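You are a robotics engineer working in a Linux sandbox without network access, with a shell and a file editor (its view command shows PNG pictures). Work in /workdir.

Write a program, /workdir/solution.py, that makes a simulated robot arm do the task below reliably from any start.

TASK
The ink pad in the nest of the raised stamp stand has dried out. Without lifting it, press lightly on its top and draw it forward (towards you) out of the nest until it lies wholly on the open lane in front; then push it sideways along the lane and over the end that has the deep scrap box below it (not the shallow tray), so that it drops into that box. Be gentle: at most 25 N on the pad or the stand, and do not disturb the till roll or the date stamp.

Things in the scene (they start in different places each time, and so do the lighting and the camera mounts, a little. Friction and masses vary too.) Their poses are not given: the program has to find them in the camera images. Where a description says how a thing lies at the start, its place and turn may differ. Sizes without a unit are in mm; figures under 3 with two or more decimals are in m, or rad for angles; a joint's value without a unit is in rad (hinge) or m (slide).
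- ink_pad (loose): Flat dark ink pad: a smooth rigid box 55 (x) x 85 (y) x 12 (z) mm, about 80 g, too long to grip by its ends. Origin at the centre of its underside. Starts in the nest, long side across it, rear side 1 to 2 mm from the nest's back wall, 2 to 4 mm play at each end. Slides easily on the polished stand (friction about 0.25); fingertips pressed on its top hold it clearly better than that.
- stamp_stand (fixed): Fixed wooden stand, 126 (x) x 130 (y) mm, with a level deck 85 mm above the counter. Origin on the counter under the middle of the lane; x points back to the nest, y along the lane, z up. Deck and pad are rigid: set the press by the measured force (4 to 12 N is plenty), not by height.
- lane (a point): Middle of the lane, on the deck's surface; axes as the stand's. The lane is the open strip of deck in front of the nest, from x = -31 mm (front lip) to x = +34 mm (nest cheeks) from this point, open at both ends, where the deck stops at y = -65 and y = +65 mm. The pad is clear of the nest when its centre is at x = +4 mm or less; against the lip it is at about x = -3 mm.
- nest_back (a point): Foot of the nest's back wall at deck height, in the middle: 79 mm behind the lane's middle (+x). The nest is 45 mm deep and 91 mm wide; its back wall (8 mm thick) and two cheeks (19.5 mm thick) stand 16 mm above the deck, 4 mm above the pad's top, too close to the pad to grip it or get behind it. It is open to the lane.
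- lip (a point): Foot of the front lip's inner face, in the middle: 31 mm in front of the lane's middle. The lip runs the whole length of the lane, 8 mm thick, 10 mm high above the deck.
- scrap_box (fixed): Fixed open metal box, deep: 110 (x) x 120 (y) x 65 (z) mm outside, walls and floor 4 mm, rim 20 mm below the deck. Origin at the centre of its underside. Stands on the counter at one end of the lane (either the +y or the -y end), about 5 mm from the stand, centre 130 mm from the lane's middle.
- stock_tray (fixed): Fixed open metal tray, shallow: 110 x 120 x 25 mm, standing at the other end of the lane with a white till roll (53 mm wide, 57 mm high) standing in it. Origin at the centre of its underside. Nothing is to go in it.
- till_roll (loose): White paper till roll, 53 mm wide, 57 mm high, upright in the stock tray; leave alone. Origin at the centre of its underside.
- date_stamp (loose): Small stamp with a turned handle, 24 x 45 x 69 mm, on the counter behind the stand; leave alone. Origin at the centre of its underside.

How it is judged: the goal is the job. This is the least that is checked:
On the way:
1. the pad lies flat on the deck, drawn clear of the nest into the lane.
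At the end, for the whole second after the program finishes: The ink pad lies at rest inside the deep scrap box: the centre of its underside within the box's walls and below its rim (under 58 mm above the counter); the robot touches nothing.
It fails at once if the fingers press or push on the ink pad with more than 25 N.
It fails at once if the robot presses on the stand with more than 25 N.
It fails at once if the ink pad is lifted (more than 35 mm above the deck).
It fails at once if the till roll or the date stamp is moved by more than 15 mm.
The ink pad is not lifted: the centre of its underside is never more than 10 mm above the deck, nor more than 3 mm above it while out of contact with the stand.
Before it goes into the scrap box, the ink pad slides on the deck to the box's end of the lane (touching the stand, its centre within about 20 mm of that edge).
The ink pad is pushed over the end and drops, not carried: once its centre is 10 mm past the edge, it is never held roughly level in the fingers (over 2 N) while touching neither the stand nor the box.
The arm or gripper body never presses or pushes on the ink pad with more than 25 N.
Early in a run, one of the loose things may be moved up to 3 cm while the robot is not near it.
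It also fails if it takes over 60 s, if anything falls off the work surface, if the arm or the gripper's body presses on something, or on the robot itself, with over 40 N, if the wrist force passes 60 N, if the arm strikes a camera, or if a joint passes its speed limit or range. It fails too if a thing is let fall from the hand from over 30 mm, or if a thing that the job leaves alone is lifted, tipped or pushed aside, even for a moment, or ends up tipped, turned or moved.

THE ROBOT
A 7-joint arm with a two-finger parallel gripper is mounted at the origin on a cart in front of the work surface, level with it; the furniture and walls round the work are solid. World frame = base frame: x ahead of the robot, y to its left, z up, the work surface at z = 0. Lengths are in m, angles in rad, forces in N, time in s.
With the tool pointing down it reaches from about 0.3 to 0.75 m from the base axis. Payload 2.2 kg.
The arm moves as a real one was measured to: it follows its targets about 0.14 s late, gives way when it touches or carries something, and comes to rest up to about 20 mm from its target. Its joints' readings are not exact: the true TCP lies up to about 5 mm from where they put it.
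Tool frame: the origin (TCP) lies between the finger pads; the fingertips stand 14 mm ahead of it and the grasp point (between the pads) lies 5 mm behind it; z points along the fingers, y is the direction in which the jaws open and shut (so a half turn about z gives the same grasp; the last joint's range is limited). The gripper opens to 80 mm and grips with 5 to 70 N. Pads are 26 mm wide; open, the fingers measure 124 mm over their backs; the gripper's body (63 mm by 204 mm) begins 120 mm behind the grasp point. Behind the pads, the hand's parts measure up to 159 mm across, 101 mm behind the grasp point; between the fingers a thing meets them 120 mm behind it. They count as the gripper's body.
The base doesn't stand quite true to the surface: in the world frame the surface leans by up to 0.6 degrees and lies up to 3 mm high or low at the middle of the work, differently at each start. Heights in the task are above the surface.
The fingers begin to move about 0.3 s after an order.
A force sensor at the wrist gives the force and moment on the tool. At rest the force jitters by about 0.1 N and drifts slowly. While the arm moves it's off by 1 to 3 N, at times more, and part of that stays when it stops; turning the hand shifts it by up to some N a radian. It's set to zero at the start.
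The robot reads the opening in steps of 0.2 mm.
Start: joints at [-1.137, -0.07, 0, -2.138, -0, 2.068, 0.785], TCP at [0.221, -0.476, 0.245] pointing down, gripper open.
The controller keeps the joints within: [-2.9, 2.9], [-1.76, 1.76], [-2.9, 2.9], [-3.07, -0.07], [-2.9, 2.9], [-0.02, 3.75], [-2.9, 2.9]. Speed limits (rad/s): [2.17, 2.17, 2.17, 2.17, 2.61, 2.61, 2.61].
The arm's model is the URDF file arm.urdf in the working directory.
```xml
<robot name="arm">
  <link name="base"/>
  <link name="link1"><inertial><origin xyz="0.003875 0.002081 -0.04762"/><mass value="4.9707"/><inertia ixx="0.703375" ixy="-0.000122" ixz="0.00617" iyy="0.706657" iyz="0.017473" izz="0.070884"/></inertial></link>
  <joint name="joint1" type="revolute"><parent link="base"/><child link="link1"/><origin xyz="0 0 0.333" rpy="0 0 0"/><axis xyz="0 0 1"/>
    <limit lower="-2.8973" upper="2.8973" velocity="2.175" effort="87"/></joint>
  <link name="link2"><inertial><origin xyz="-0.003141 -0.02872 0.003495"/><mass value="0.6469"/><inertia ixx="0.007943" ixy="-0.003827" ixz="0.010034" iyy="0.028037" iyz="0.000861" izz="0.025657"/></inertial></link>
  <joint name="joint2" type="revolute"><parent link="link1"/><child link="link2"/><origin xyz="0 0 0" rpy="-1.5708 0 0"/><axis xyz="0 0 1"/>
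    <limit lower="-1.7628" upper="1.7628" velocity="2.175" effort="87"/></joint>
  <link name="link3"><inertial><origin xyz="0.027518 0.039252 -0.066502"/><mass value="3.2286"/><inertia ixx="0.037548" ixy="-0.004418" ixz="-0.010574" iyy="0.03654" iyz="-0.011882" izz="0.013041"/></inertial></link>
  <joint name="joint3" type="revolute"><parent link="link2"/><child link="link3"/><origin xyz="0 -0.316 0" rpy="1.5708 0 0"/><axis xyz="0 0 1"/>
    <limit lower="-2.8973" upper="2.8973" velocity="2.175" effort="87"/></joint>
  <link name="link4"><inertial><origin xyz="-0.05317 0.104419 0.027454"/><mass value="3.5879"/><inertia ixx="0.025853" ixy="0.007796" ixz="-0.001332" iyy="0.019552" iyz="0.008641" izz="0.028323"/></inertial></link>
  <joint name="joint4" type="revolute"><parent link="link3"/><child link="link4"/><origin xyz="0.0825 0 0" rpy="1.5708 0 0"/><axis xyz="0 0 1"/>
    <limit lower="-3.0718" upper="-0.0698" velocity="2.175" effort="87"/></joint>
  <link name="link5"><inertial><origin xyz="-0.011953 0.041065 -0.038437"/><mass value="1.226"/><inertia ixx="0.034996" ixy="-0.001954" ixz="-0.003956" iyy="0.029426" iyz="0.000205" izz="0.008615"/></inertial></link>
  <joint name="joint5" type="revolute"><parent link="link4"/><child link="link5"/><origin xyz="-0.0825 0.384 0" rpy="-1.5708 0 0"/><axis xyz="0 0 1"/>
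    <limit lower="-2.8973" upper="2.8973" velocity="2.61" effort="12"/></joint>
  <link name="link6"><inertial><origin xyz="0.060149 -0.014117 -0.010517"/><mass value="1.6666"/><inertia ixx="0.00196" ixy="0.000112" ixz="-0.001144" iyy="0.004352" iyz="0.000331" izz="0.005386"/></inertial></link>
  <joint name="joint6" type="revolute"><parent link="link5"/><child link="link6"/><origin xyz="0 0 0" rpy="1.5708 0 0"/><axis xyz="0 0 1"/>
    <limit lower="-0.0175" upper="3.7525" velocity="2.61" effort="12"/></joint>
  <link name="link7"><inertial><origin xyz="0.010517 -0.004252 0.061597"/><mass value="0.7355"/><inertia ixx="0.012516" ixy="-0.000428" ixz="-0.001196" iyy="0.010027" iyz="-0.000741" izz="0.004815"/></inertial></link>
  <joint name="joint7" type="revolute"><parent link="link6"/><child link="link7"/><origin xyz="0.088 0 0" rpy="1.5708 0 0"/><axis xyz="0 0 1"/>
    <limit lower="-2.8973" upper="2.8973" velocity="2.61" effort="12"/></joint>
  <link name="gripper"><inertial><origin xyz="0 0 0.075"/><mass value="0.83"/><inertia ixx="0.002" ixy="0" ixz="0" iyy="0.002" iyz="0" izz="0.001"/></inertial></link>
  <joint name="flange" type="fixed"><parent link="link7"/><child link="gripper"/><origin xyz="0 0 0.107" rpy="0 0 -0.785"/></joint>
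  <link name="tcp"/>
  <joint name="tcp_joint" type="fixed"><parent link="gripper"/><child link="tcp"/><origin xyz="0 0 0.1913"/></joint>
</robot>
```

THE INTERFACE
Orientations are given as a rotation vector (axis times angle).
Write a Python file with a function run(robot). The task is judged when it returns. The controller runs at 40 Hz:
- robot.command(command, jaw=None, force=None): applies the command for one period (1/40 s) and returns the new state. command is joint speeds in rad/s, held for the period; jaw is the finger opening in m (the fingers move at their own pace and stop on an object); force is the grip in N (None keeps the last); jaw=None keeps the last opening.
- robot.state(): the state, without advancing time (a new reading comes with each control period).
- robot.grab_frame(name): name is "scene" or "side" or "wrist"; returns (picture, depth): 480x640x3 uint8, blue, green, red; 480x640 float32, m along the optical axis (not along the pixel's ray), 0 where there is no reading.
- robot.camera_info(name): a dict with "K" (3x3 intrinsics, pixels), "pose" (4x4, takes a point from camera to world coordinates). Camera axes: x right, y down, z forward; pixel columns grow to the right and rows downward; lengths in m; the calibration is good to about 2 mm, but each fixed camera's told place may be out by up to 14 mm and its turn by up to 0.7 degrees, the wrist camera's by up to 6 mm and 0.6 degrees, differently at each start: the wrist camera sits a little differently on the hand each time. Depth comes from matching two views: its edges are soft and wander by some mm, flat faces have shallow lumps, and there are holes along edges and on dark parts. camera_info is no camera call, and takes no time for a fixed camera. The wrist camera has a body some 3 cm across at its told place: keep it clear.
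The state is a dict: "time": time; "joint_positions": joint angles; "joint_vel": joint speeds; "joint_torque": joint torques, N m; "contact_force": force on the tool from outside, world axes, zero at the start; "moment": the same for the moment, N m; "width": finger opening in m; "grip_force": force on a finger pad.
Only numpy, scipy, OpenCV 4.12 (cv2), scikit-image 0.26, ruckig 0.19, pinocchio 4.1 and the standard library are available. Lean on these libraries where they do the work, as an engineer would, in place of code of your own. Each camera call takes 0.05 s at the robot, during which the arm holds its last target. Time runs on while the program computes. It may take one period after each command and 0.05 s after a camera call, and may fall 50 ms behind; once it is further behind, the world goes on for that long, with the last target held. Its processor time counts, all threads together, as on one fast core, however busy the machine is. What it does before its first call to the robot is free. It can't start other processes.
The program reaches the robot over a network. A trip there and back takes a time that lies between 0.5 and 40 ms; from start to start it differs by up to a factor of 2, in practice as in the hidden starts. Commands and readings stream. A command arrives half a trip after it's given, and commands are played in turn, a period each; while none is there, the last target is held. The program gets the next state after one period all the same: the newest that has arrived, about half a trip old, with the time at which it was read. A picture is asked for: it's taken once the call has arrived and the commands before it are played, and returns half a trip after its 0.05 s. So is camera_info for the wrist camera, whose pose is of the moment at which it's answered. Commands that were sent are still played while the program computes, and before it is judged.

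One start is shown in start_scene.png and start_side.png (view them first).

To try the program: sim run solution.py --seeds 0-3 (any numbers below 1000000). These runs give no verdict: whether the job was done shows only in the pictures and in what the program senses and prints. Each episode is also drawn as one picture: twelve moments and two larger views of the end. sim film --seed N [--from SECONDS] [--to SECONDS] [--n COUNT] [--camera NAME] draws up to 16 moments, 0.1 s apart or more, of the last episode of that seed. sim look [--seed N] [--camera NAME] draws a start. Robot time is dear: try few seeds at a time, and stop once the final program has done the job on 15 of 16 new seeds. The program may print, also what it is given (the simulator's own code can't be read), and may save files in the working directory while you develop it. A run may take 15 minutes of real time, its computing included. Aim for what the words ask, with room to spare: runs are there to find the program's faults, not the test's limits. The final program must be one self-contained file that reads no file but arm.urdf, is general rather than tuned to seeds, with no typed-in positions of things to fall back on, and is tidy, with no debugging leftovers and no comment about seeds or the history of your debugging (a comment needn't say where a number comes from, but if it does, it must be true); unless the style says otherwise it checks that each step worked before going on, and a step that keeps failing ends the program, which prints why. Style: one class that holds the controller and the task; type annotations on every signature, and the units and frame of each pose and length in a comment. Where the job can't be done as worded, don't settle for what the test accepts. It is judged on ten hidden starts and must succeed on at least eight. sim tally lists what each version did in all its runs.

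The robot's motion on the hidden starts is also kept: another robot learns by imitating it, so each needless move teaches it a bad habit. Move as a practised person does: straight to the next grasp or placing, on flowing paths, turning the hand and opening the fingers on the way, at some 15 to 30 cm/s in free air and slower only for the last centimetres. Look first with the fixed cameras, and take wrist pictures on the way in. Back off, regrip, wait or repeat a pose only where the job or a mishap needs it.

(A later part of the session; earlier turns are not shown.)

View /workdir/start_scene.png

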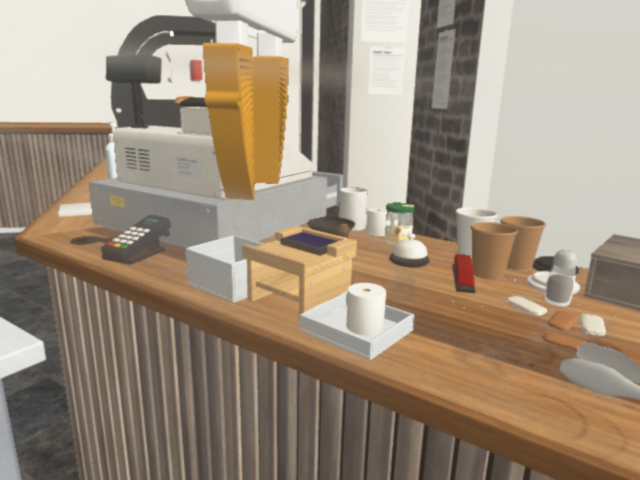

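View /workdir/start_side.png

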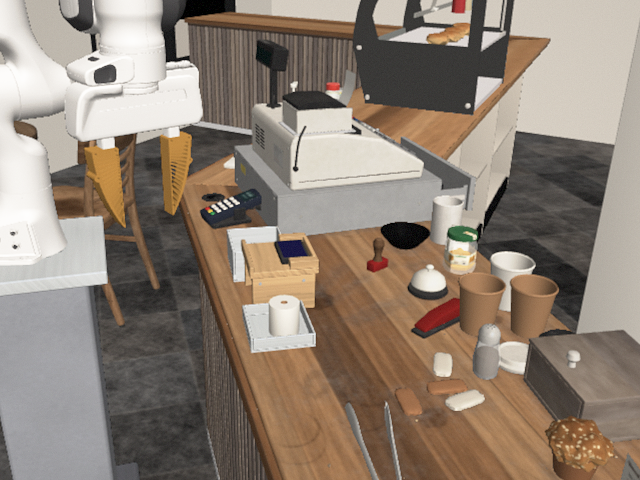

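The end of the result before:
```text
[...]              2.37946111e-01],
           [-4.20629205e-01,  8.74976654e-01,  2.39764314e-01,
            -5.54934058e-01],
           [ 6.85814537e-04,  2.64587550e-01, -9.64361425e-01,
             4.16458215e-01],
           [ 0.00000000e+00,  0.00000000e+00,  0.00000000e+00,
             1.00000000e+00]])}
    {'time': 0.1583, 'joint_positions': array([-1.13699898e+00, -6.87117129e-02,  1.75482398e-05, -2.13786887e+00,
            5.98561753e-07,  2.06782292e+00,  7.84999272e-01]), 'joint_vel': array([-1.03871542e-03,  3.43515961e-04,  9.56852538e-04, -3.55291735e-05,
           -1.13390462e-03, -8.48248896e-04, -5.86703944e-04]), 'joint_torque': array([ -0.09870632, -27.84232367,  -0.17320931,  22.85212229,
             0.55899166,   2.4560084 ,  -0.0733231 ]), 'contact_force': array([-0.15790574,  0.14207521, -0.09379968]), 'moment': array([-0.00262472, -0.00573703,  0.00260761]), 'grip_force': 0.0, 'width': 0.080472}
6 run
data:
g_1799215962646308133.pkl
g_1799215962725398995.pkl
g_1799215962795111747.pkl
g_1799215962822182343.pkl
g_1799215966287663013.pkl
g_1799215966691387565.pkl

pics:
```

```bash
cd /workdir; cat > dev/v.py <<'E'
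import numpy as np, pickle, glob, cv2
fs=sorted(glob.glob('data/g_*.pkl'))
def cloud(dep,info):
    K=info['K'];T=info['pose'];v,u=np.mgrid[:480,:640]
    P=np.stack([(u-K[0,2])/K[0,0]*dep,(v-K[1,2])/K[1,1]*dep,dep],-1)
    return P@T[:3,:3].T+T[:3,3]
rows=[];tops=[]
for f in fs:
    d=pickle.load(open(f,'rb'))
    rows.append(np.hstack([d[n][0][0] for n in ('scene','side','wrist')]))
    t=[]
    for n in ('scene','side'):
        (im,dep),info=d[n];P=cloud(dep,info)
        m=(dep>0)&(P[...,2]<.16)&(P[...,2]>-.03)
        p=P[m];c=im[m];o=np.argsort(p[:,2]);p=p[o];c=c[o]
        i=((0.85-p[:,0])/.002).astype(int);j=((0.3-p[:,1])/.002).astype(int)
        k=(i>=0)&(i<300)&(j>=0)&(j<400)
        A=np.zeros((300,400,3),np.uint8);A[i[k],j[k]]=c[k]
        H=np.zeros((300,400),np.uint8);H[i[k],j[k]]=np.clip((p[k,2]+.02)/.14*255,1,255)
        B=cv2.applyColorMap(H,cv2.COLORMAP_TURBO);B[H==0]=0
        t+=[A,B]
    tops.append(np.hstack(t))
cv2.imwrite('pics/a.png',np.vstack(rows[:3]));cv2.imwrite('pics/b.png',np.vstack(rows[3:]));cv2.imwrite('pics/t.png',np.vstack(tops))
E
python3 dev/v.py
```

View /workdir/pics/a.png

View /workdir/pics/b.png

View /workdir/pics/t.png

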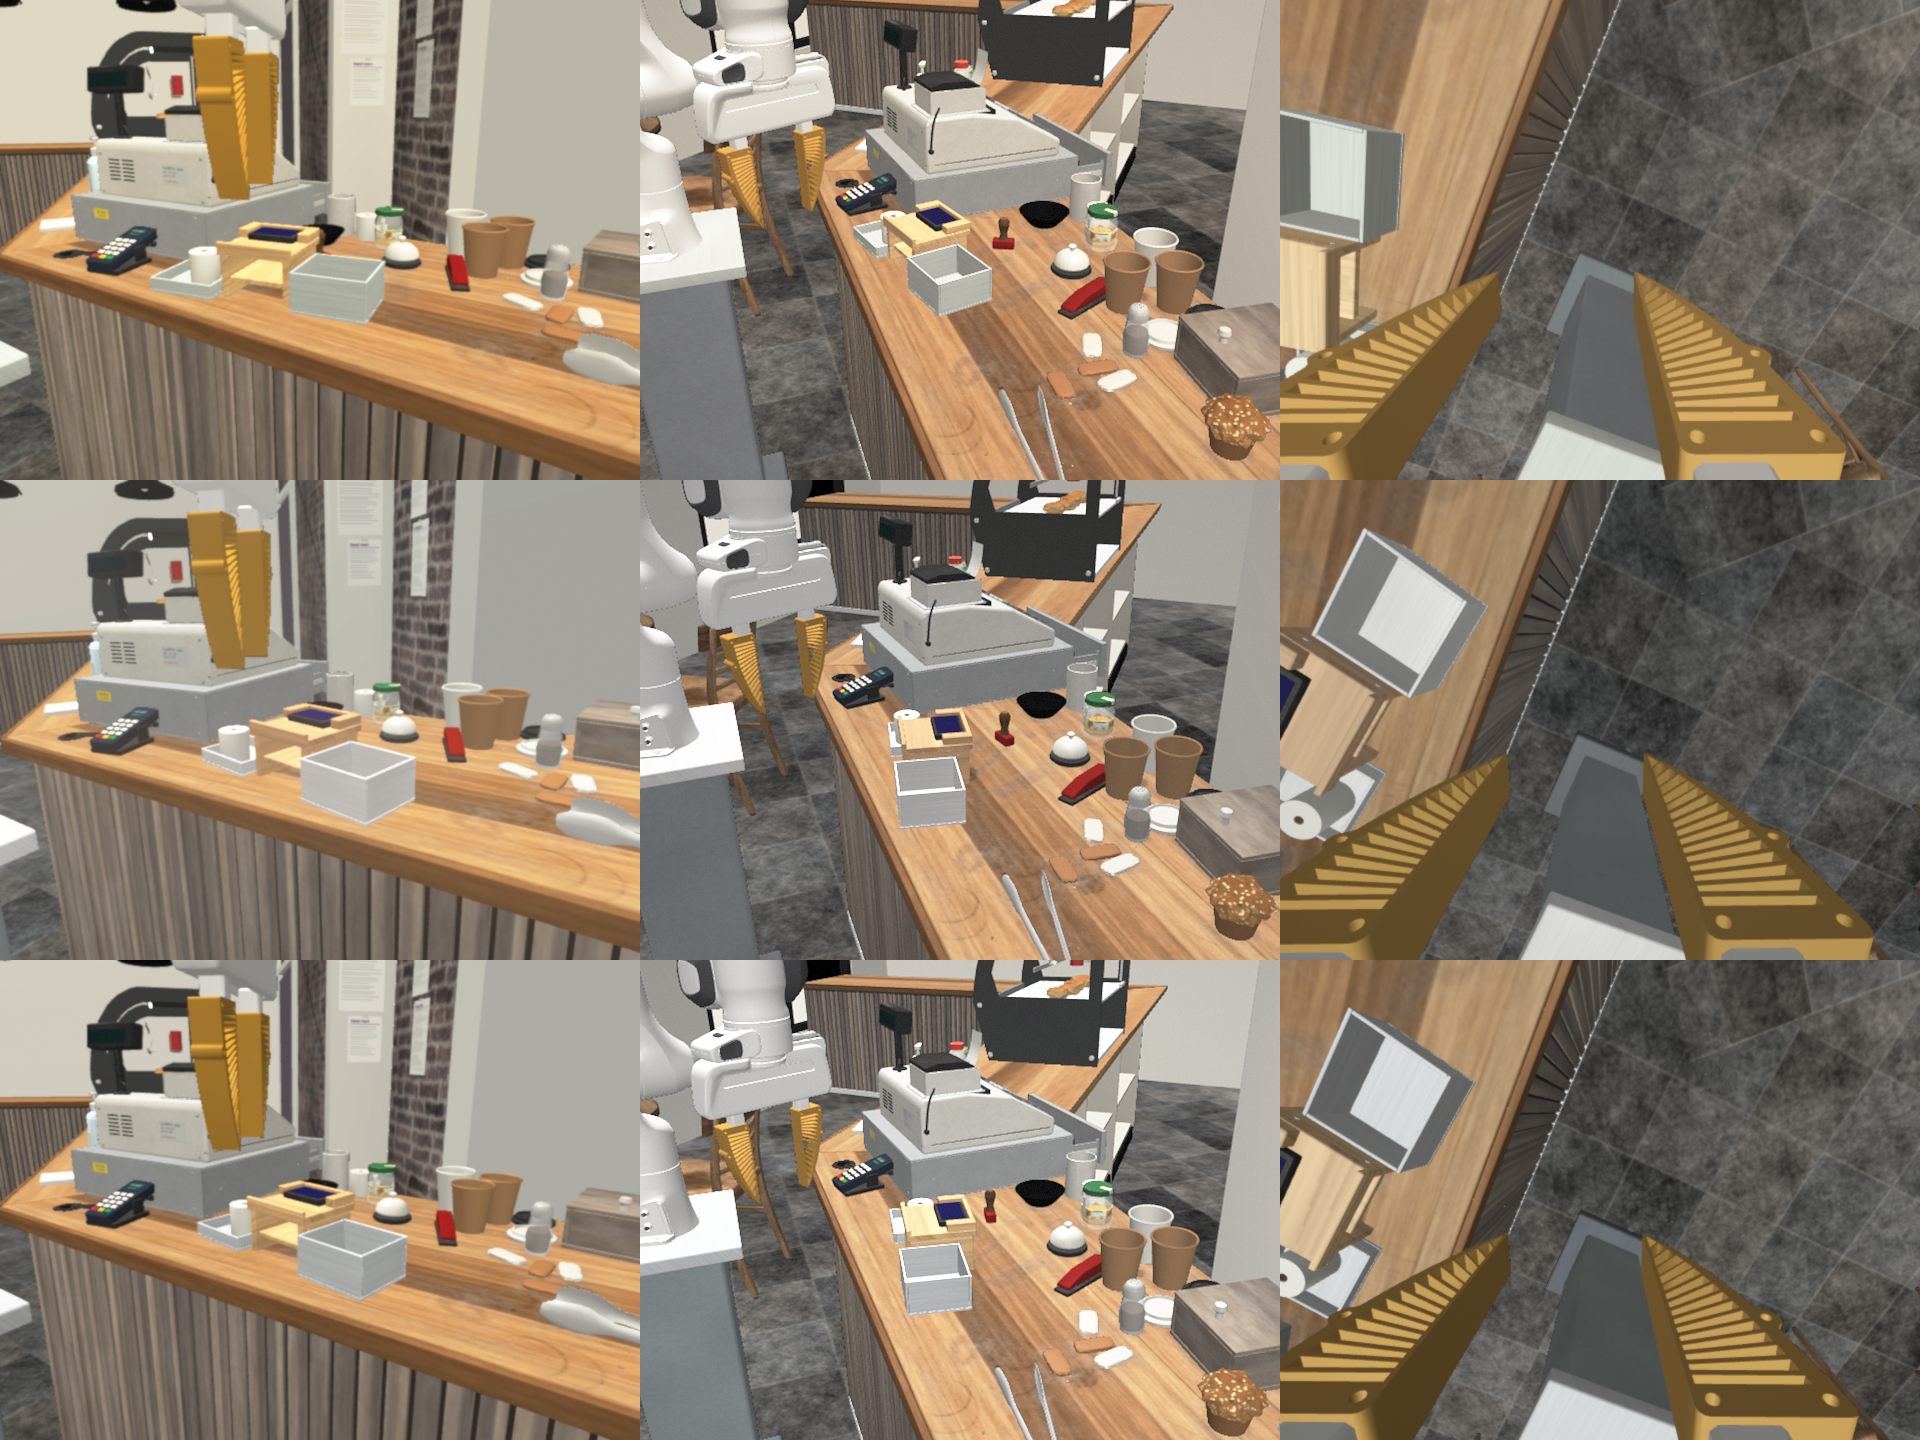

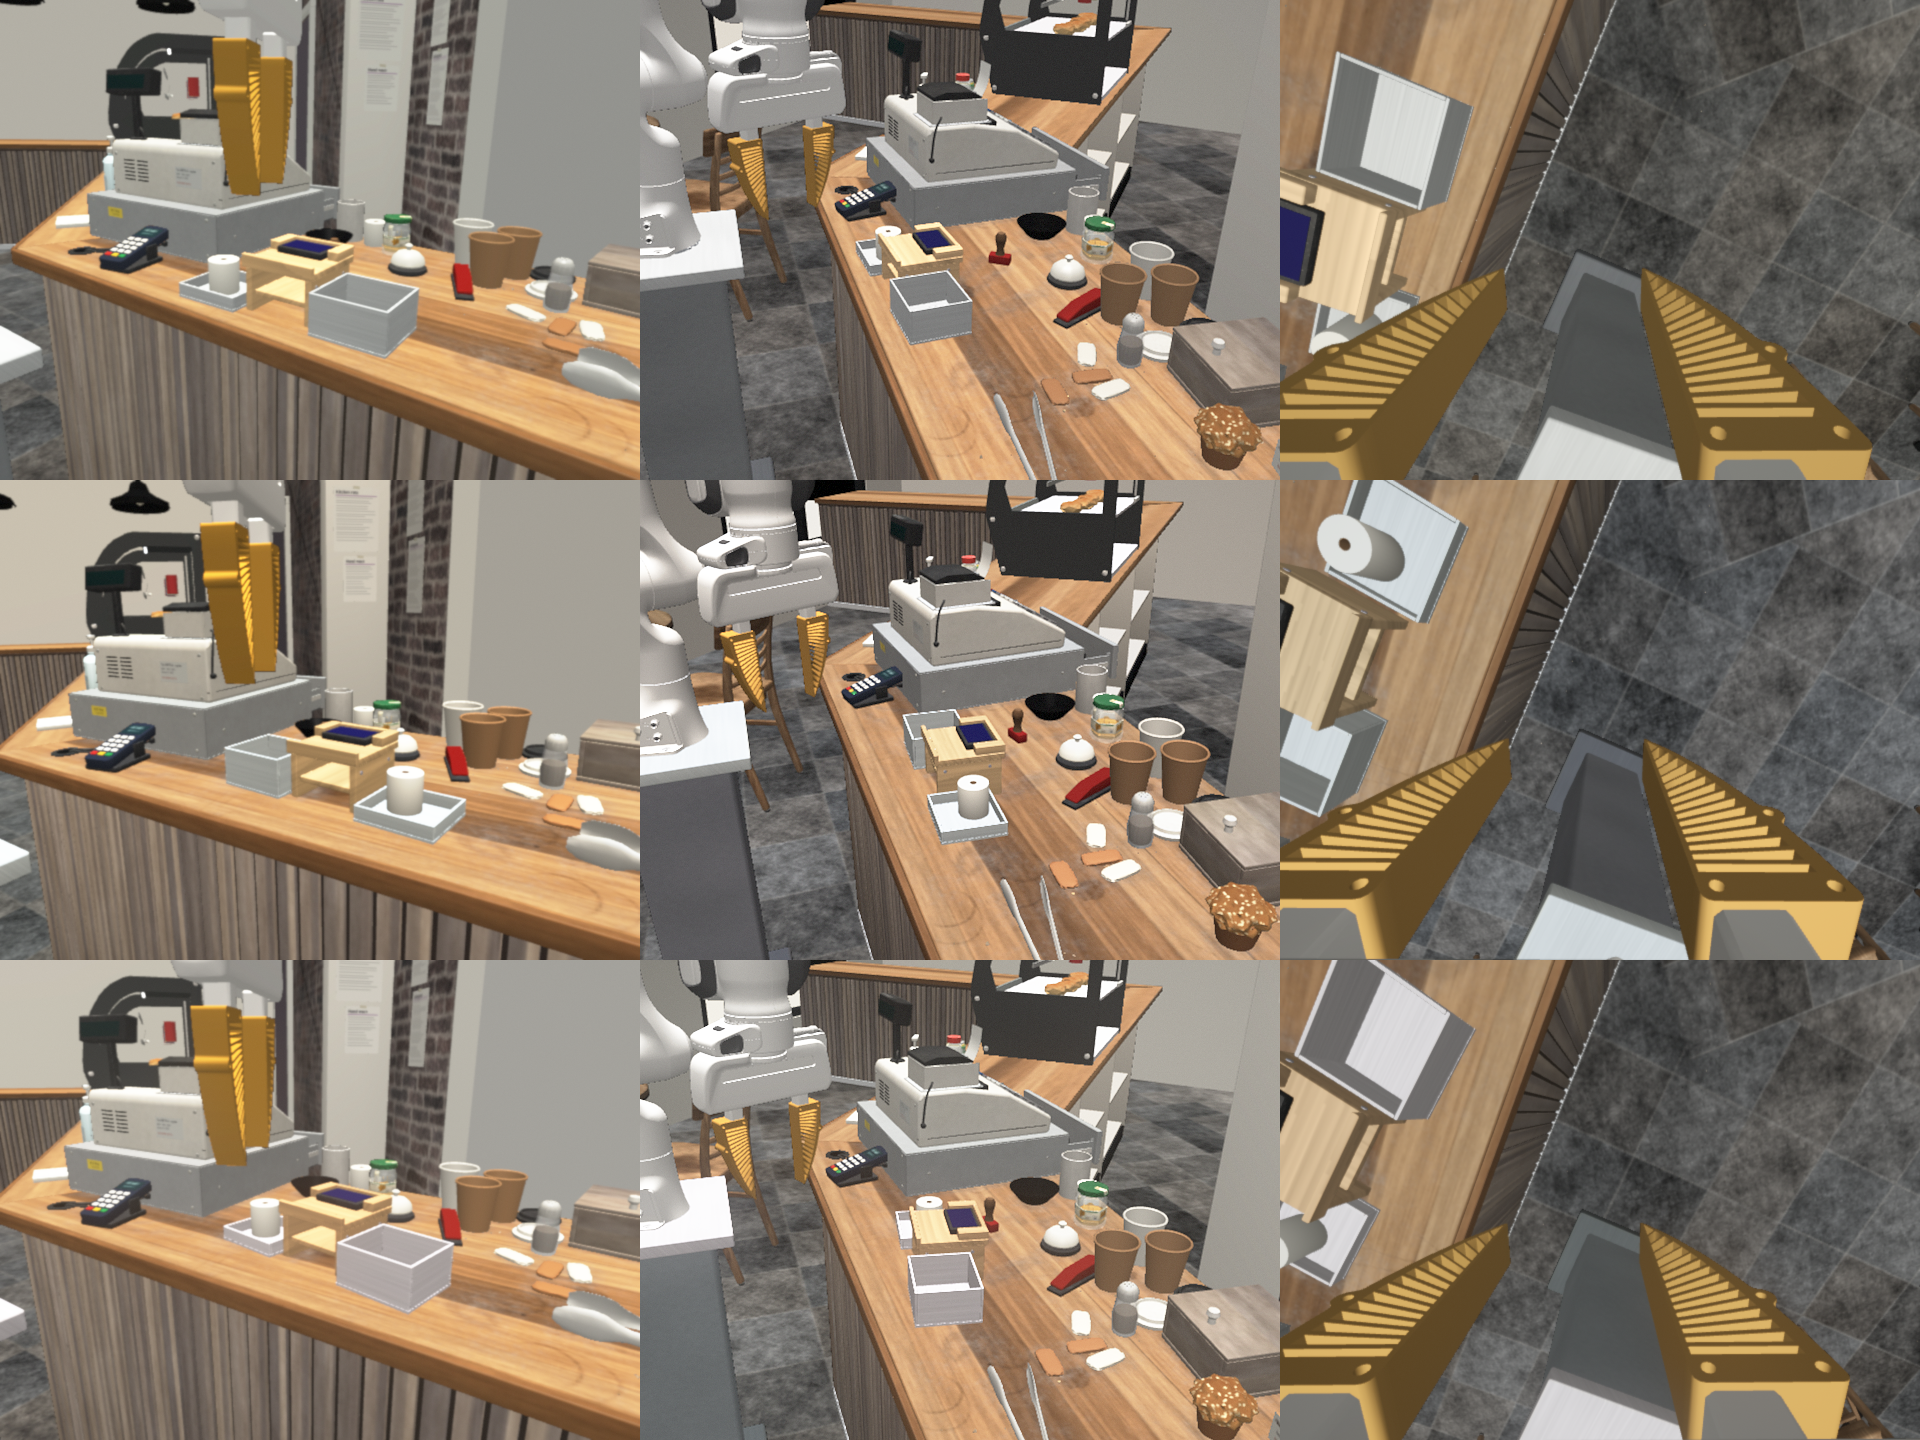

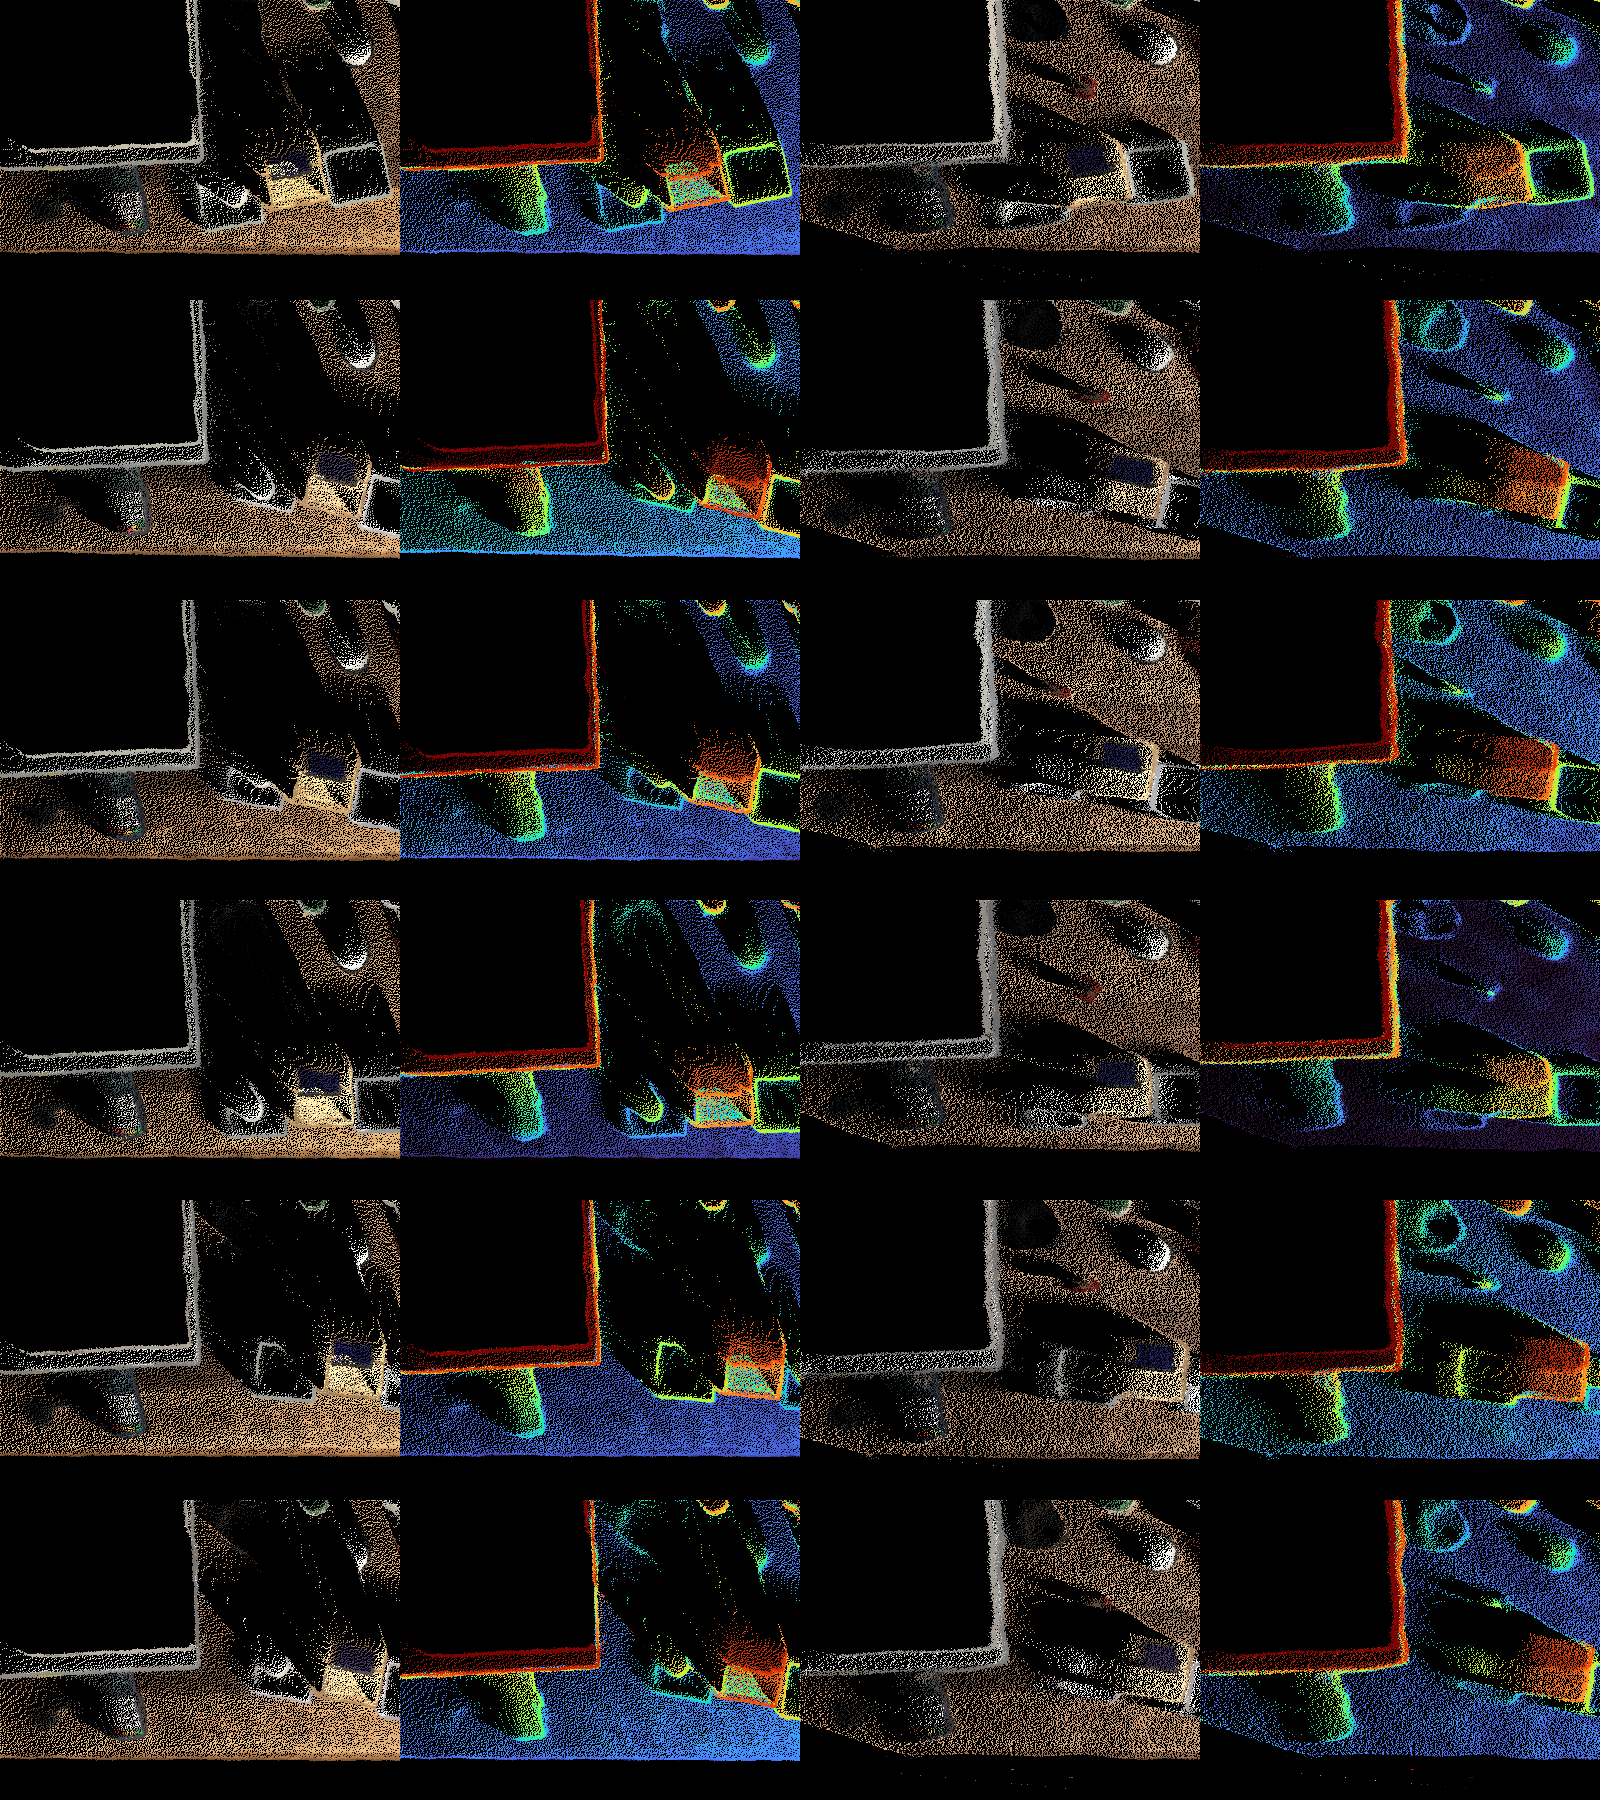

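```bash
cd /workdir; cat > dev/v2.py <<'E'
import numpy as np, pickle, glob, cv2
fs=sorted(glob.glob('data/g_*.pkl'))
def cloud(dep,info):
    K=info['K'];T=info['pose'];v,u=np.mgrid[:480,:640]
    P=np.stack([(u-K[0,2])/K[0,0]*dep,(v-K[1,2])/K[1,1]*dep,dep],-1)
    return P@T[:3,:3].T+T[:3,3]
rows=[]
for f in fs:
    d=pickle.load(open(f,'rb'));r=[]
    for n in ('scene','side'):
        (im,dep),info=d[n];P=cloud(dep,info)
        h=cv2.cvtColor(im,cv2.COLOR_BGR2HSV)
        m=cv2.inRange(h,(110,80,25),(135,255,200))
        N,L,S,C=cv2.connectedComponentsWithStats(m)
        for i in range(1,N):
            if S[i,4]<30: continue
            k=(L==i);kk=k&(dep>0)
            if kk.sum()<3: print('nodepth');continue
            p=np.median(P[kk],0)
            rays=cloud(np.ones_like(dep),info)[k]-info['pose'][:3,3]
            q=info['pose'][:3,3]+rays*((p[2]-info['pose'][2,3])/rays[:,2:3])
            w,V=np.linalg.eigh(np.cov(q[:,:2].T))
            print(f[-8:-4],n,S[i,4],kk.sum(),p.round(3),np.median(h[k],0),np.sqrt(12*w).round(3),np.degrees(np.arctan(V[1,0]/V[0,0])).round(1))
            if .07<p[2]<.13 and S[i,4]>100:u,v=C[i].astype(int)
        r.append(cv2.resize(im[v-30:v+50,u-70:u+60],None,fx=4,fy=4,interpolation=cv2.INTER_CUBIC))
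    rows.append(np.hstack(r))
cv2.imwrite('pics/a.png',np.hstack([np.vstack(rows[:3]),np.vstack(rows[3:])]))
E
python3 dev/v2.py
```

View /workdir/pics/a.png

```text
8133 scene 233 233 [ 0.518 -0.283  0.097] [122. 157.  93.] [0.039 0.07 ] 9.6
8133 side 330 330 [ 0.53  -0.273  0.084] [122. 156.  87.] [0.044 0.072] 13.0
8995 scene 220 218 [ 0.516 -0.373  0.105] [128. 104. 109.] [0.037 0.068] -16.9
8995 side 376 370 [ 0.508 -0.367  0.095] [121.  156.5  92. ] [0.044 0.072] -12.2
1747 scene 253 251 [ 0.517 -0.354  0.095] [122. 163.  94.] [0.041 0.072] -17.2
1747 side 376 373 [ 0.535 -0.347  0.102] [121. 159. 100.] [0.044 0.074] -11.0
2343 scene 299 299 [ 0.485 -0.337  0.089] [122. 160. 104.] [0.043 0.071] 0.3
2343 side 372 361 [ 0.502 -0.336  0.079] [121. 156.  90.] [0.045 0.071] 0.2
3013 scene 293 290 [ 0.544 -0.406  0.094] [121. 166. 106.] [0.042 0.072] -6.4
3013 scene 58 58 [0.38  0.035 0.027] [111.  83.  85.] [0.015 0.049] 10.9
3013 side 38 38 [0.376 0.025 0.044] [112.  86.  76.] [0.018 0.057] 15.7
3013 side 424 422 [ 0.535 -0.413  0.104] [121. 167.  92.] [0.044 0.074] -5.9
7565 scene 281 281 [ 0.527 -0.41   0.104] [128. 111. 109.] [0.037 0.066] -9.0
7565 side 407 406 [ 0.534 -0.422  0.1  ] [128. 105.  98.] [0.042 0.07 ] -9.9
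```

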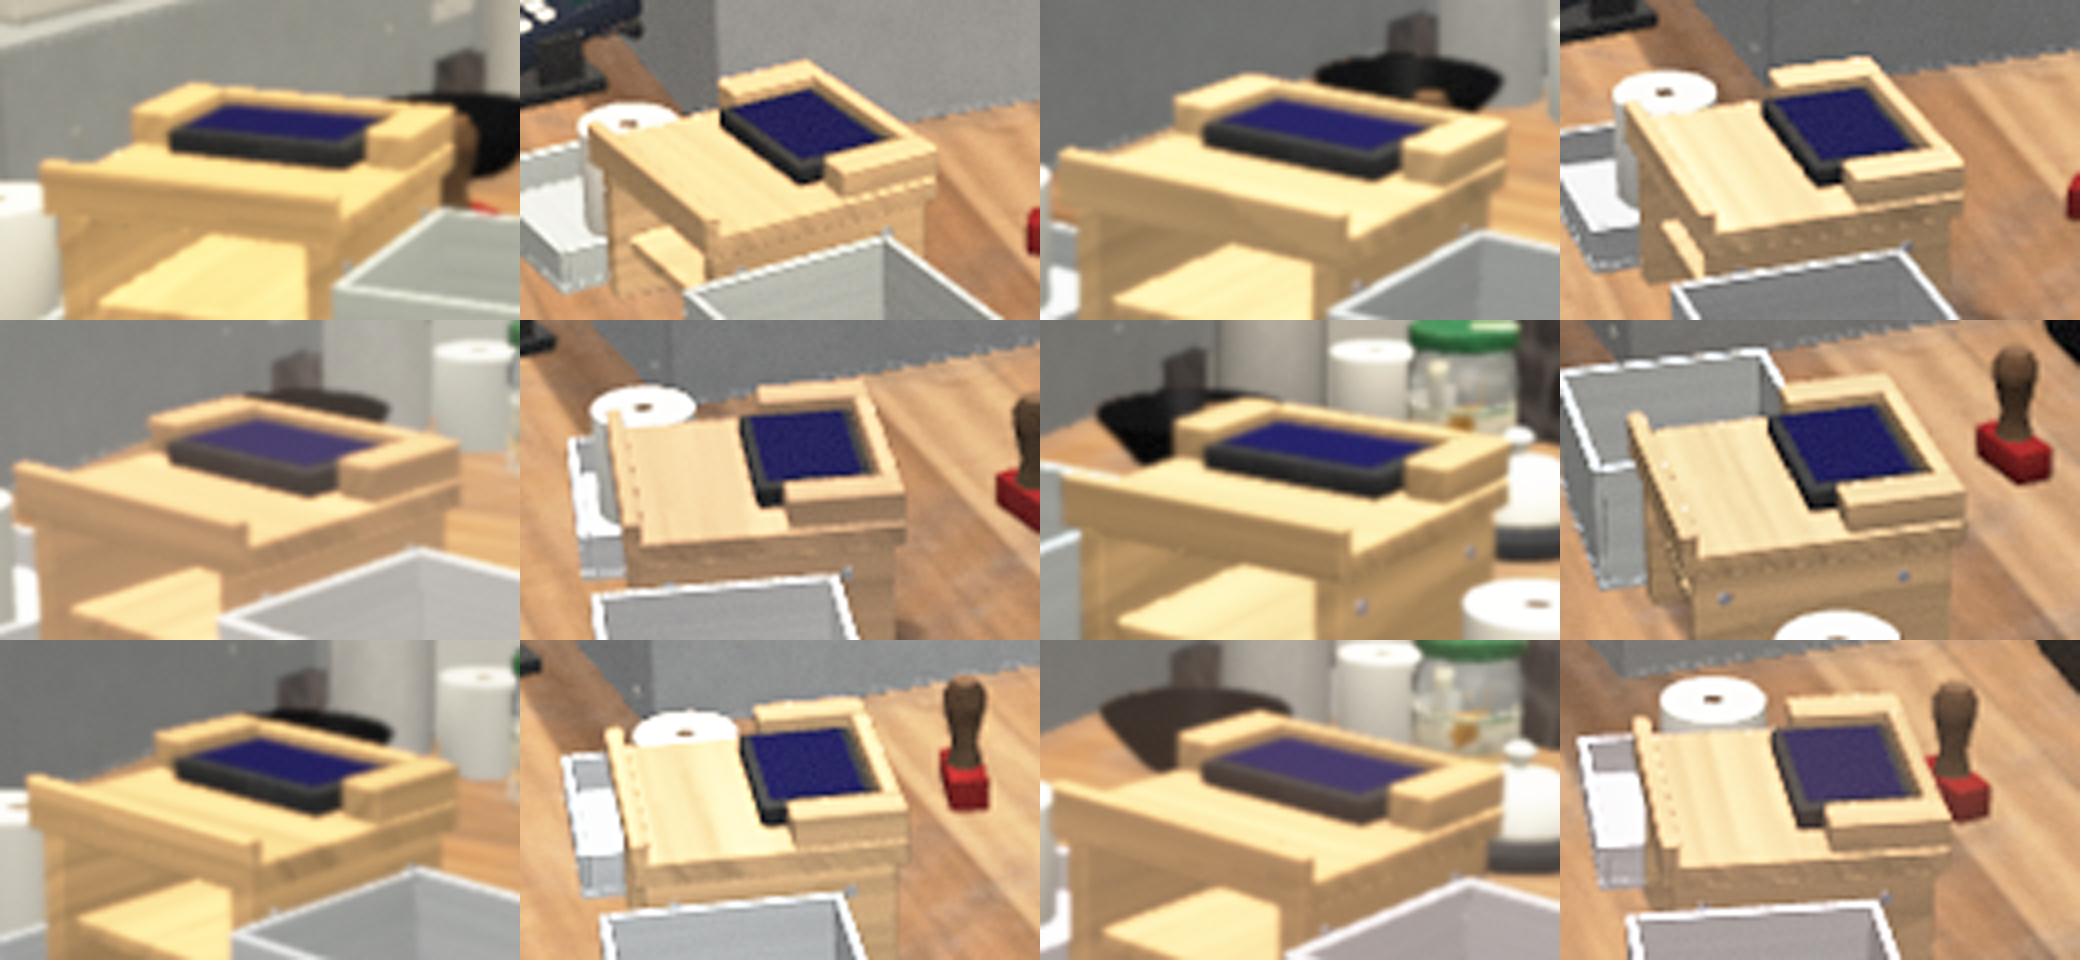

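```bash
cd /workdir; cat > dev/probe.py <<'E'
import numpy as np, pickle, time, cv2, pinocchio as pin
m=pin.buildModelFromUrdf('/workdir/arm.urdf');D=m.createData();F=m.getFrameId('tcp')
def fk(q):
    pin.framesForwardKinematics(m,D,q);return D.oMf[F].homogeneous.copy()
def Rz(y):
    c,s=np.cos(y),np.sin(y);return np.array([[c,s,0],[s,-c,0],[0,0,-1.]])
def ik(q,p,y):
    for _ in range(3):
        T=fk(q);J=pin.computeFrameJacobian(m,D,q,F,pin.LOCAL_WORLD_ALIGNED)
        e=np.r_[p-T[:3,3],pin.log3(Rz(y)@T[:3,:3].T)]
        q=q+np.linalg.pinv(J)@e
    return q
def cloud(dep,info):
    K=info['K'];T=info['pose'];v,u=np.mgrid[:480,:640]
    P=np.stack([(u-K[0,2])/K[0,0]*dep,(v-K[1,2])/K[1,1]*dep,dep],-1)
    return P@T[:3,:3].T+T[:3,3]
def run(robot):
    out={'log':[],'pics':[]}
    ps=[]
    for n in('scene','side'):
        im,dep=robot.grab_frame(n);P=cloud(dep,robot.camera_info(n));im=im.astype(int)
        k=(im[...,0]-im[...,1]>28)&(abs(P[...,2]-.097)<.03)&(dep>0)
        ps.append(np.median(P[k],0))
    pad=np.mean(ps,0);print(ps)
    S={'s':robot.state()};S['q']=S['s']['joint_positions'].copy();S['p']=fk(S['q'])[:3,3];S['y']=-1.137
    def step(p,y,jaw=None):
        q=ik(S['q'],p,y);s=robot.command((q-S['q'])*40,jaw=jaw);S.update(q=q,p=p,y=y,s=s)
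        out['log'].append(np.r_[s['time'],p,fk(s['joint_positions'])[:3,3],s['contact_force'],q,s['joint_positions'],s['width'],s['moment'],s['joint_torque']])
    def move(p,y,T,jaw=None):
        p0,y0=S['p'],S['y'];n=int(T*40)
        for i in range(1,n+1):
            u=i/n;u=u**3*(10-15*u+6*u*u);step(p0+(p-p0)*u,y0+(y-y0)*u,jaw)
    def pic():
        f=robot.grab_frame('wrist');out['pics'].append((f,robot.camera_info('wrist'),S['s']))
    pic()
    move(np.r_[pad[:2]-[.07,0],.19],0,1.6,0.02);move(S['p'],0,.8);pic()
    move(np.r_[pad[:2],.145],0,1.);move(S['p'],0,.8);pic()
    f0=S['s']['contact_force'][2]
    for i in range(200):
        step(S['p']-[0,0,.02/40],0)
        if S['s']['contact_force'][2]-f0>4:break
    move(S['p'],0,.8);pic()
    for i in range(50): step(S['p']-[.04/40,0,0],0)
    move(S['p'],0,.8);pic()
    move(S['p']+[0,0,.03],0,.6,0.);move(S['p'],0,.5);pic()
    move(S['p']+[0,.06,0],0,.8);move(S['p'],0,.6);pic()
    pickle.dump(out,open('/workdir/data/p_%d.pkl'%time.time_ns(),'wb'))
E
sim run dev/probe.py --seeds 3-4; python3 -c "import matplotlib; print(matplotlib.__version__)"; ls pics data
```

```text
seed 3: ran (13.44 s, 0.09 s of it while the program computed)
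  peaks (forces smoothed over 0.04 s; joint_speed as a share of its limit): {'wrist_N': 6.59, 'joint_speed': 0.28}
  printed:
    [array([ 0.48556151, -0.33696753,  0.08917085]), array([ 0.50314114, -0.32988389,  0.07588167])]
seed 4: ran (13.15 s, 0.16 s of it while the program computed)
  peaks (forces smoothed over 0.04 s; joint_speed as a share of its limit): {'wrist_N': 5.99, 'joint_speed': 0.3}
  printed:
    [array([ 0.52726667, -0.41015182,  0.10367602]), array([ 0.53317894, -0.42477126,  0.10094455])]
seed 3 drawn, picture: /workdir/pics/film_8_3.png
seed 4 drawn, picture: /workdir/pics/film_8_4.png
2 run
data:
g_1799215962646308133.pkl
g_1799215962725398995.pkl
g_1799215962795111747.pkl
g_1799215962822182343.pkl
g_1799215966287663013.pkl
g_1799215966691387565.pkl
p_1799216105795459156.pkl
p_1799216107196898632.pkl

pics:
a.png
b.png
film_8_3.png
film_8_4.png
t.png
Traceback (most recent call last):
  File "<string>", line 1, in <module>
    import matplotlib; print(matplotlib.__version__)
    ^^^^^^^^^^^^^^^^^
ModuleNotFoundError: No module named 'matplotlib'
```

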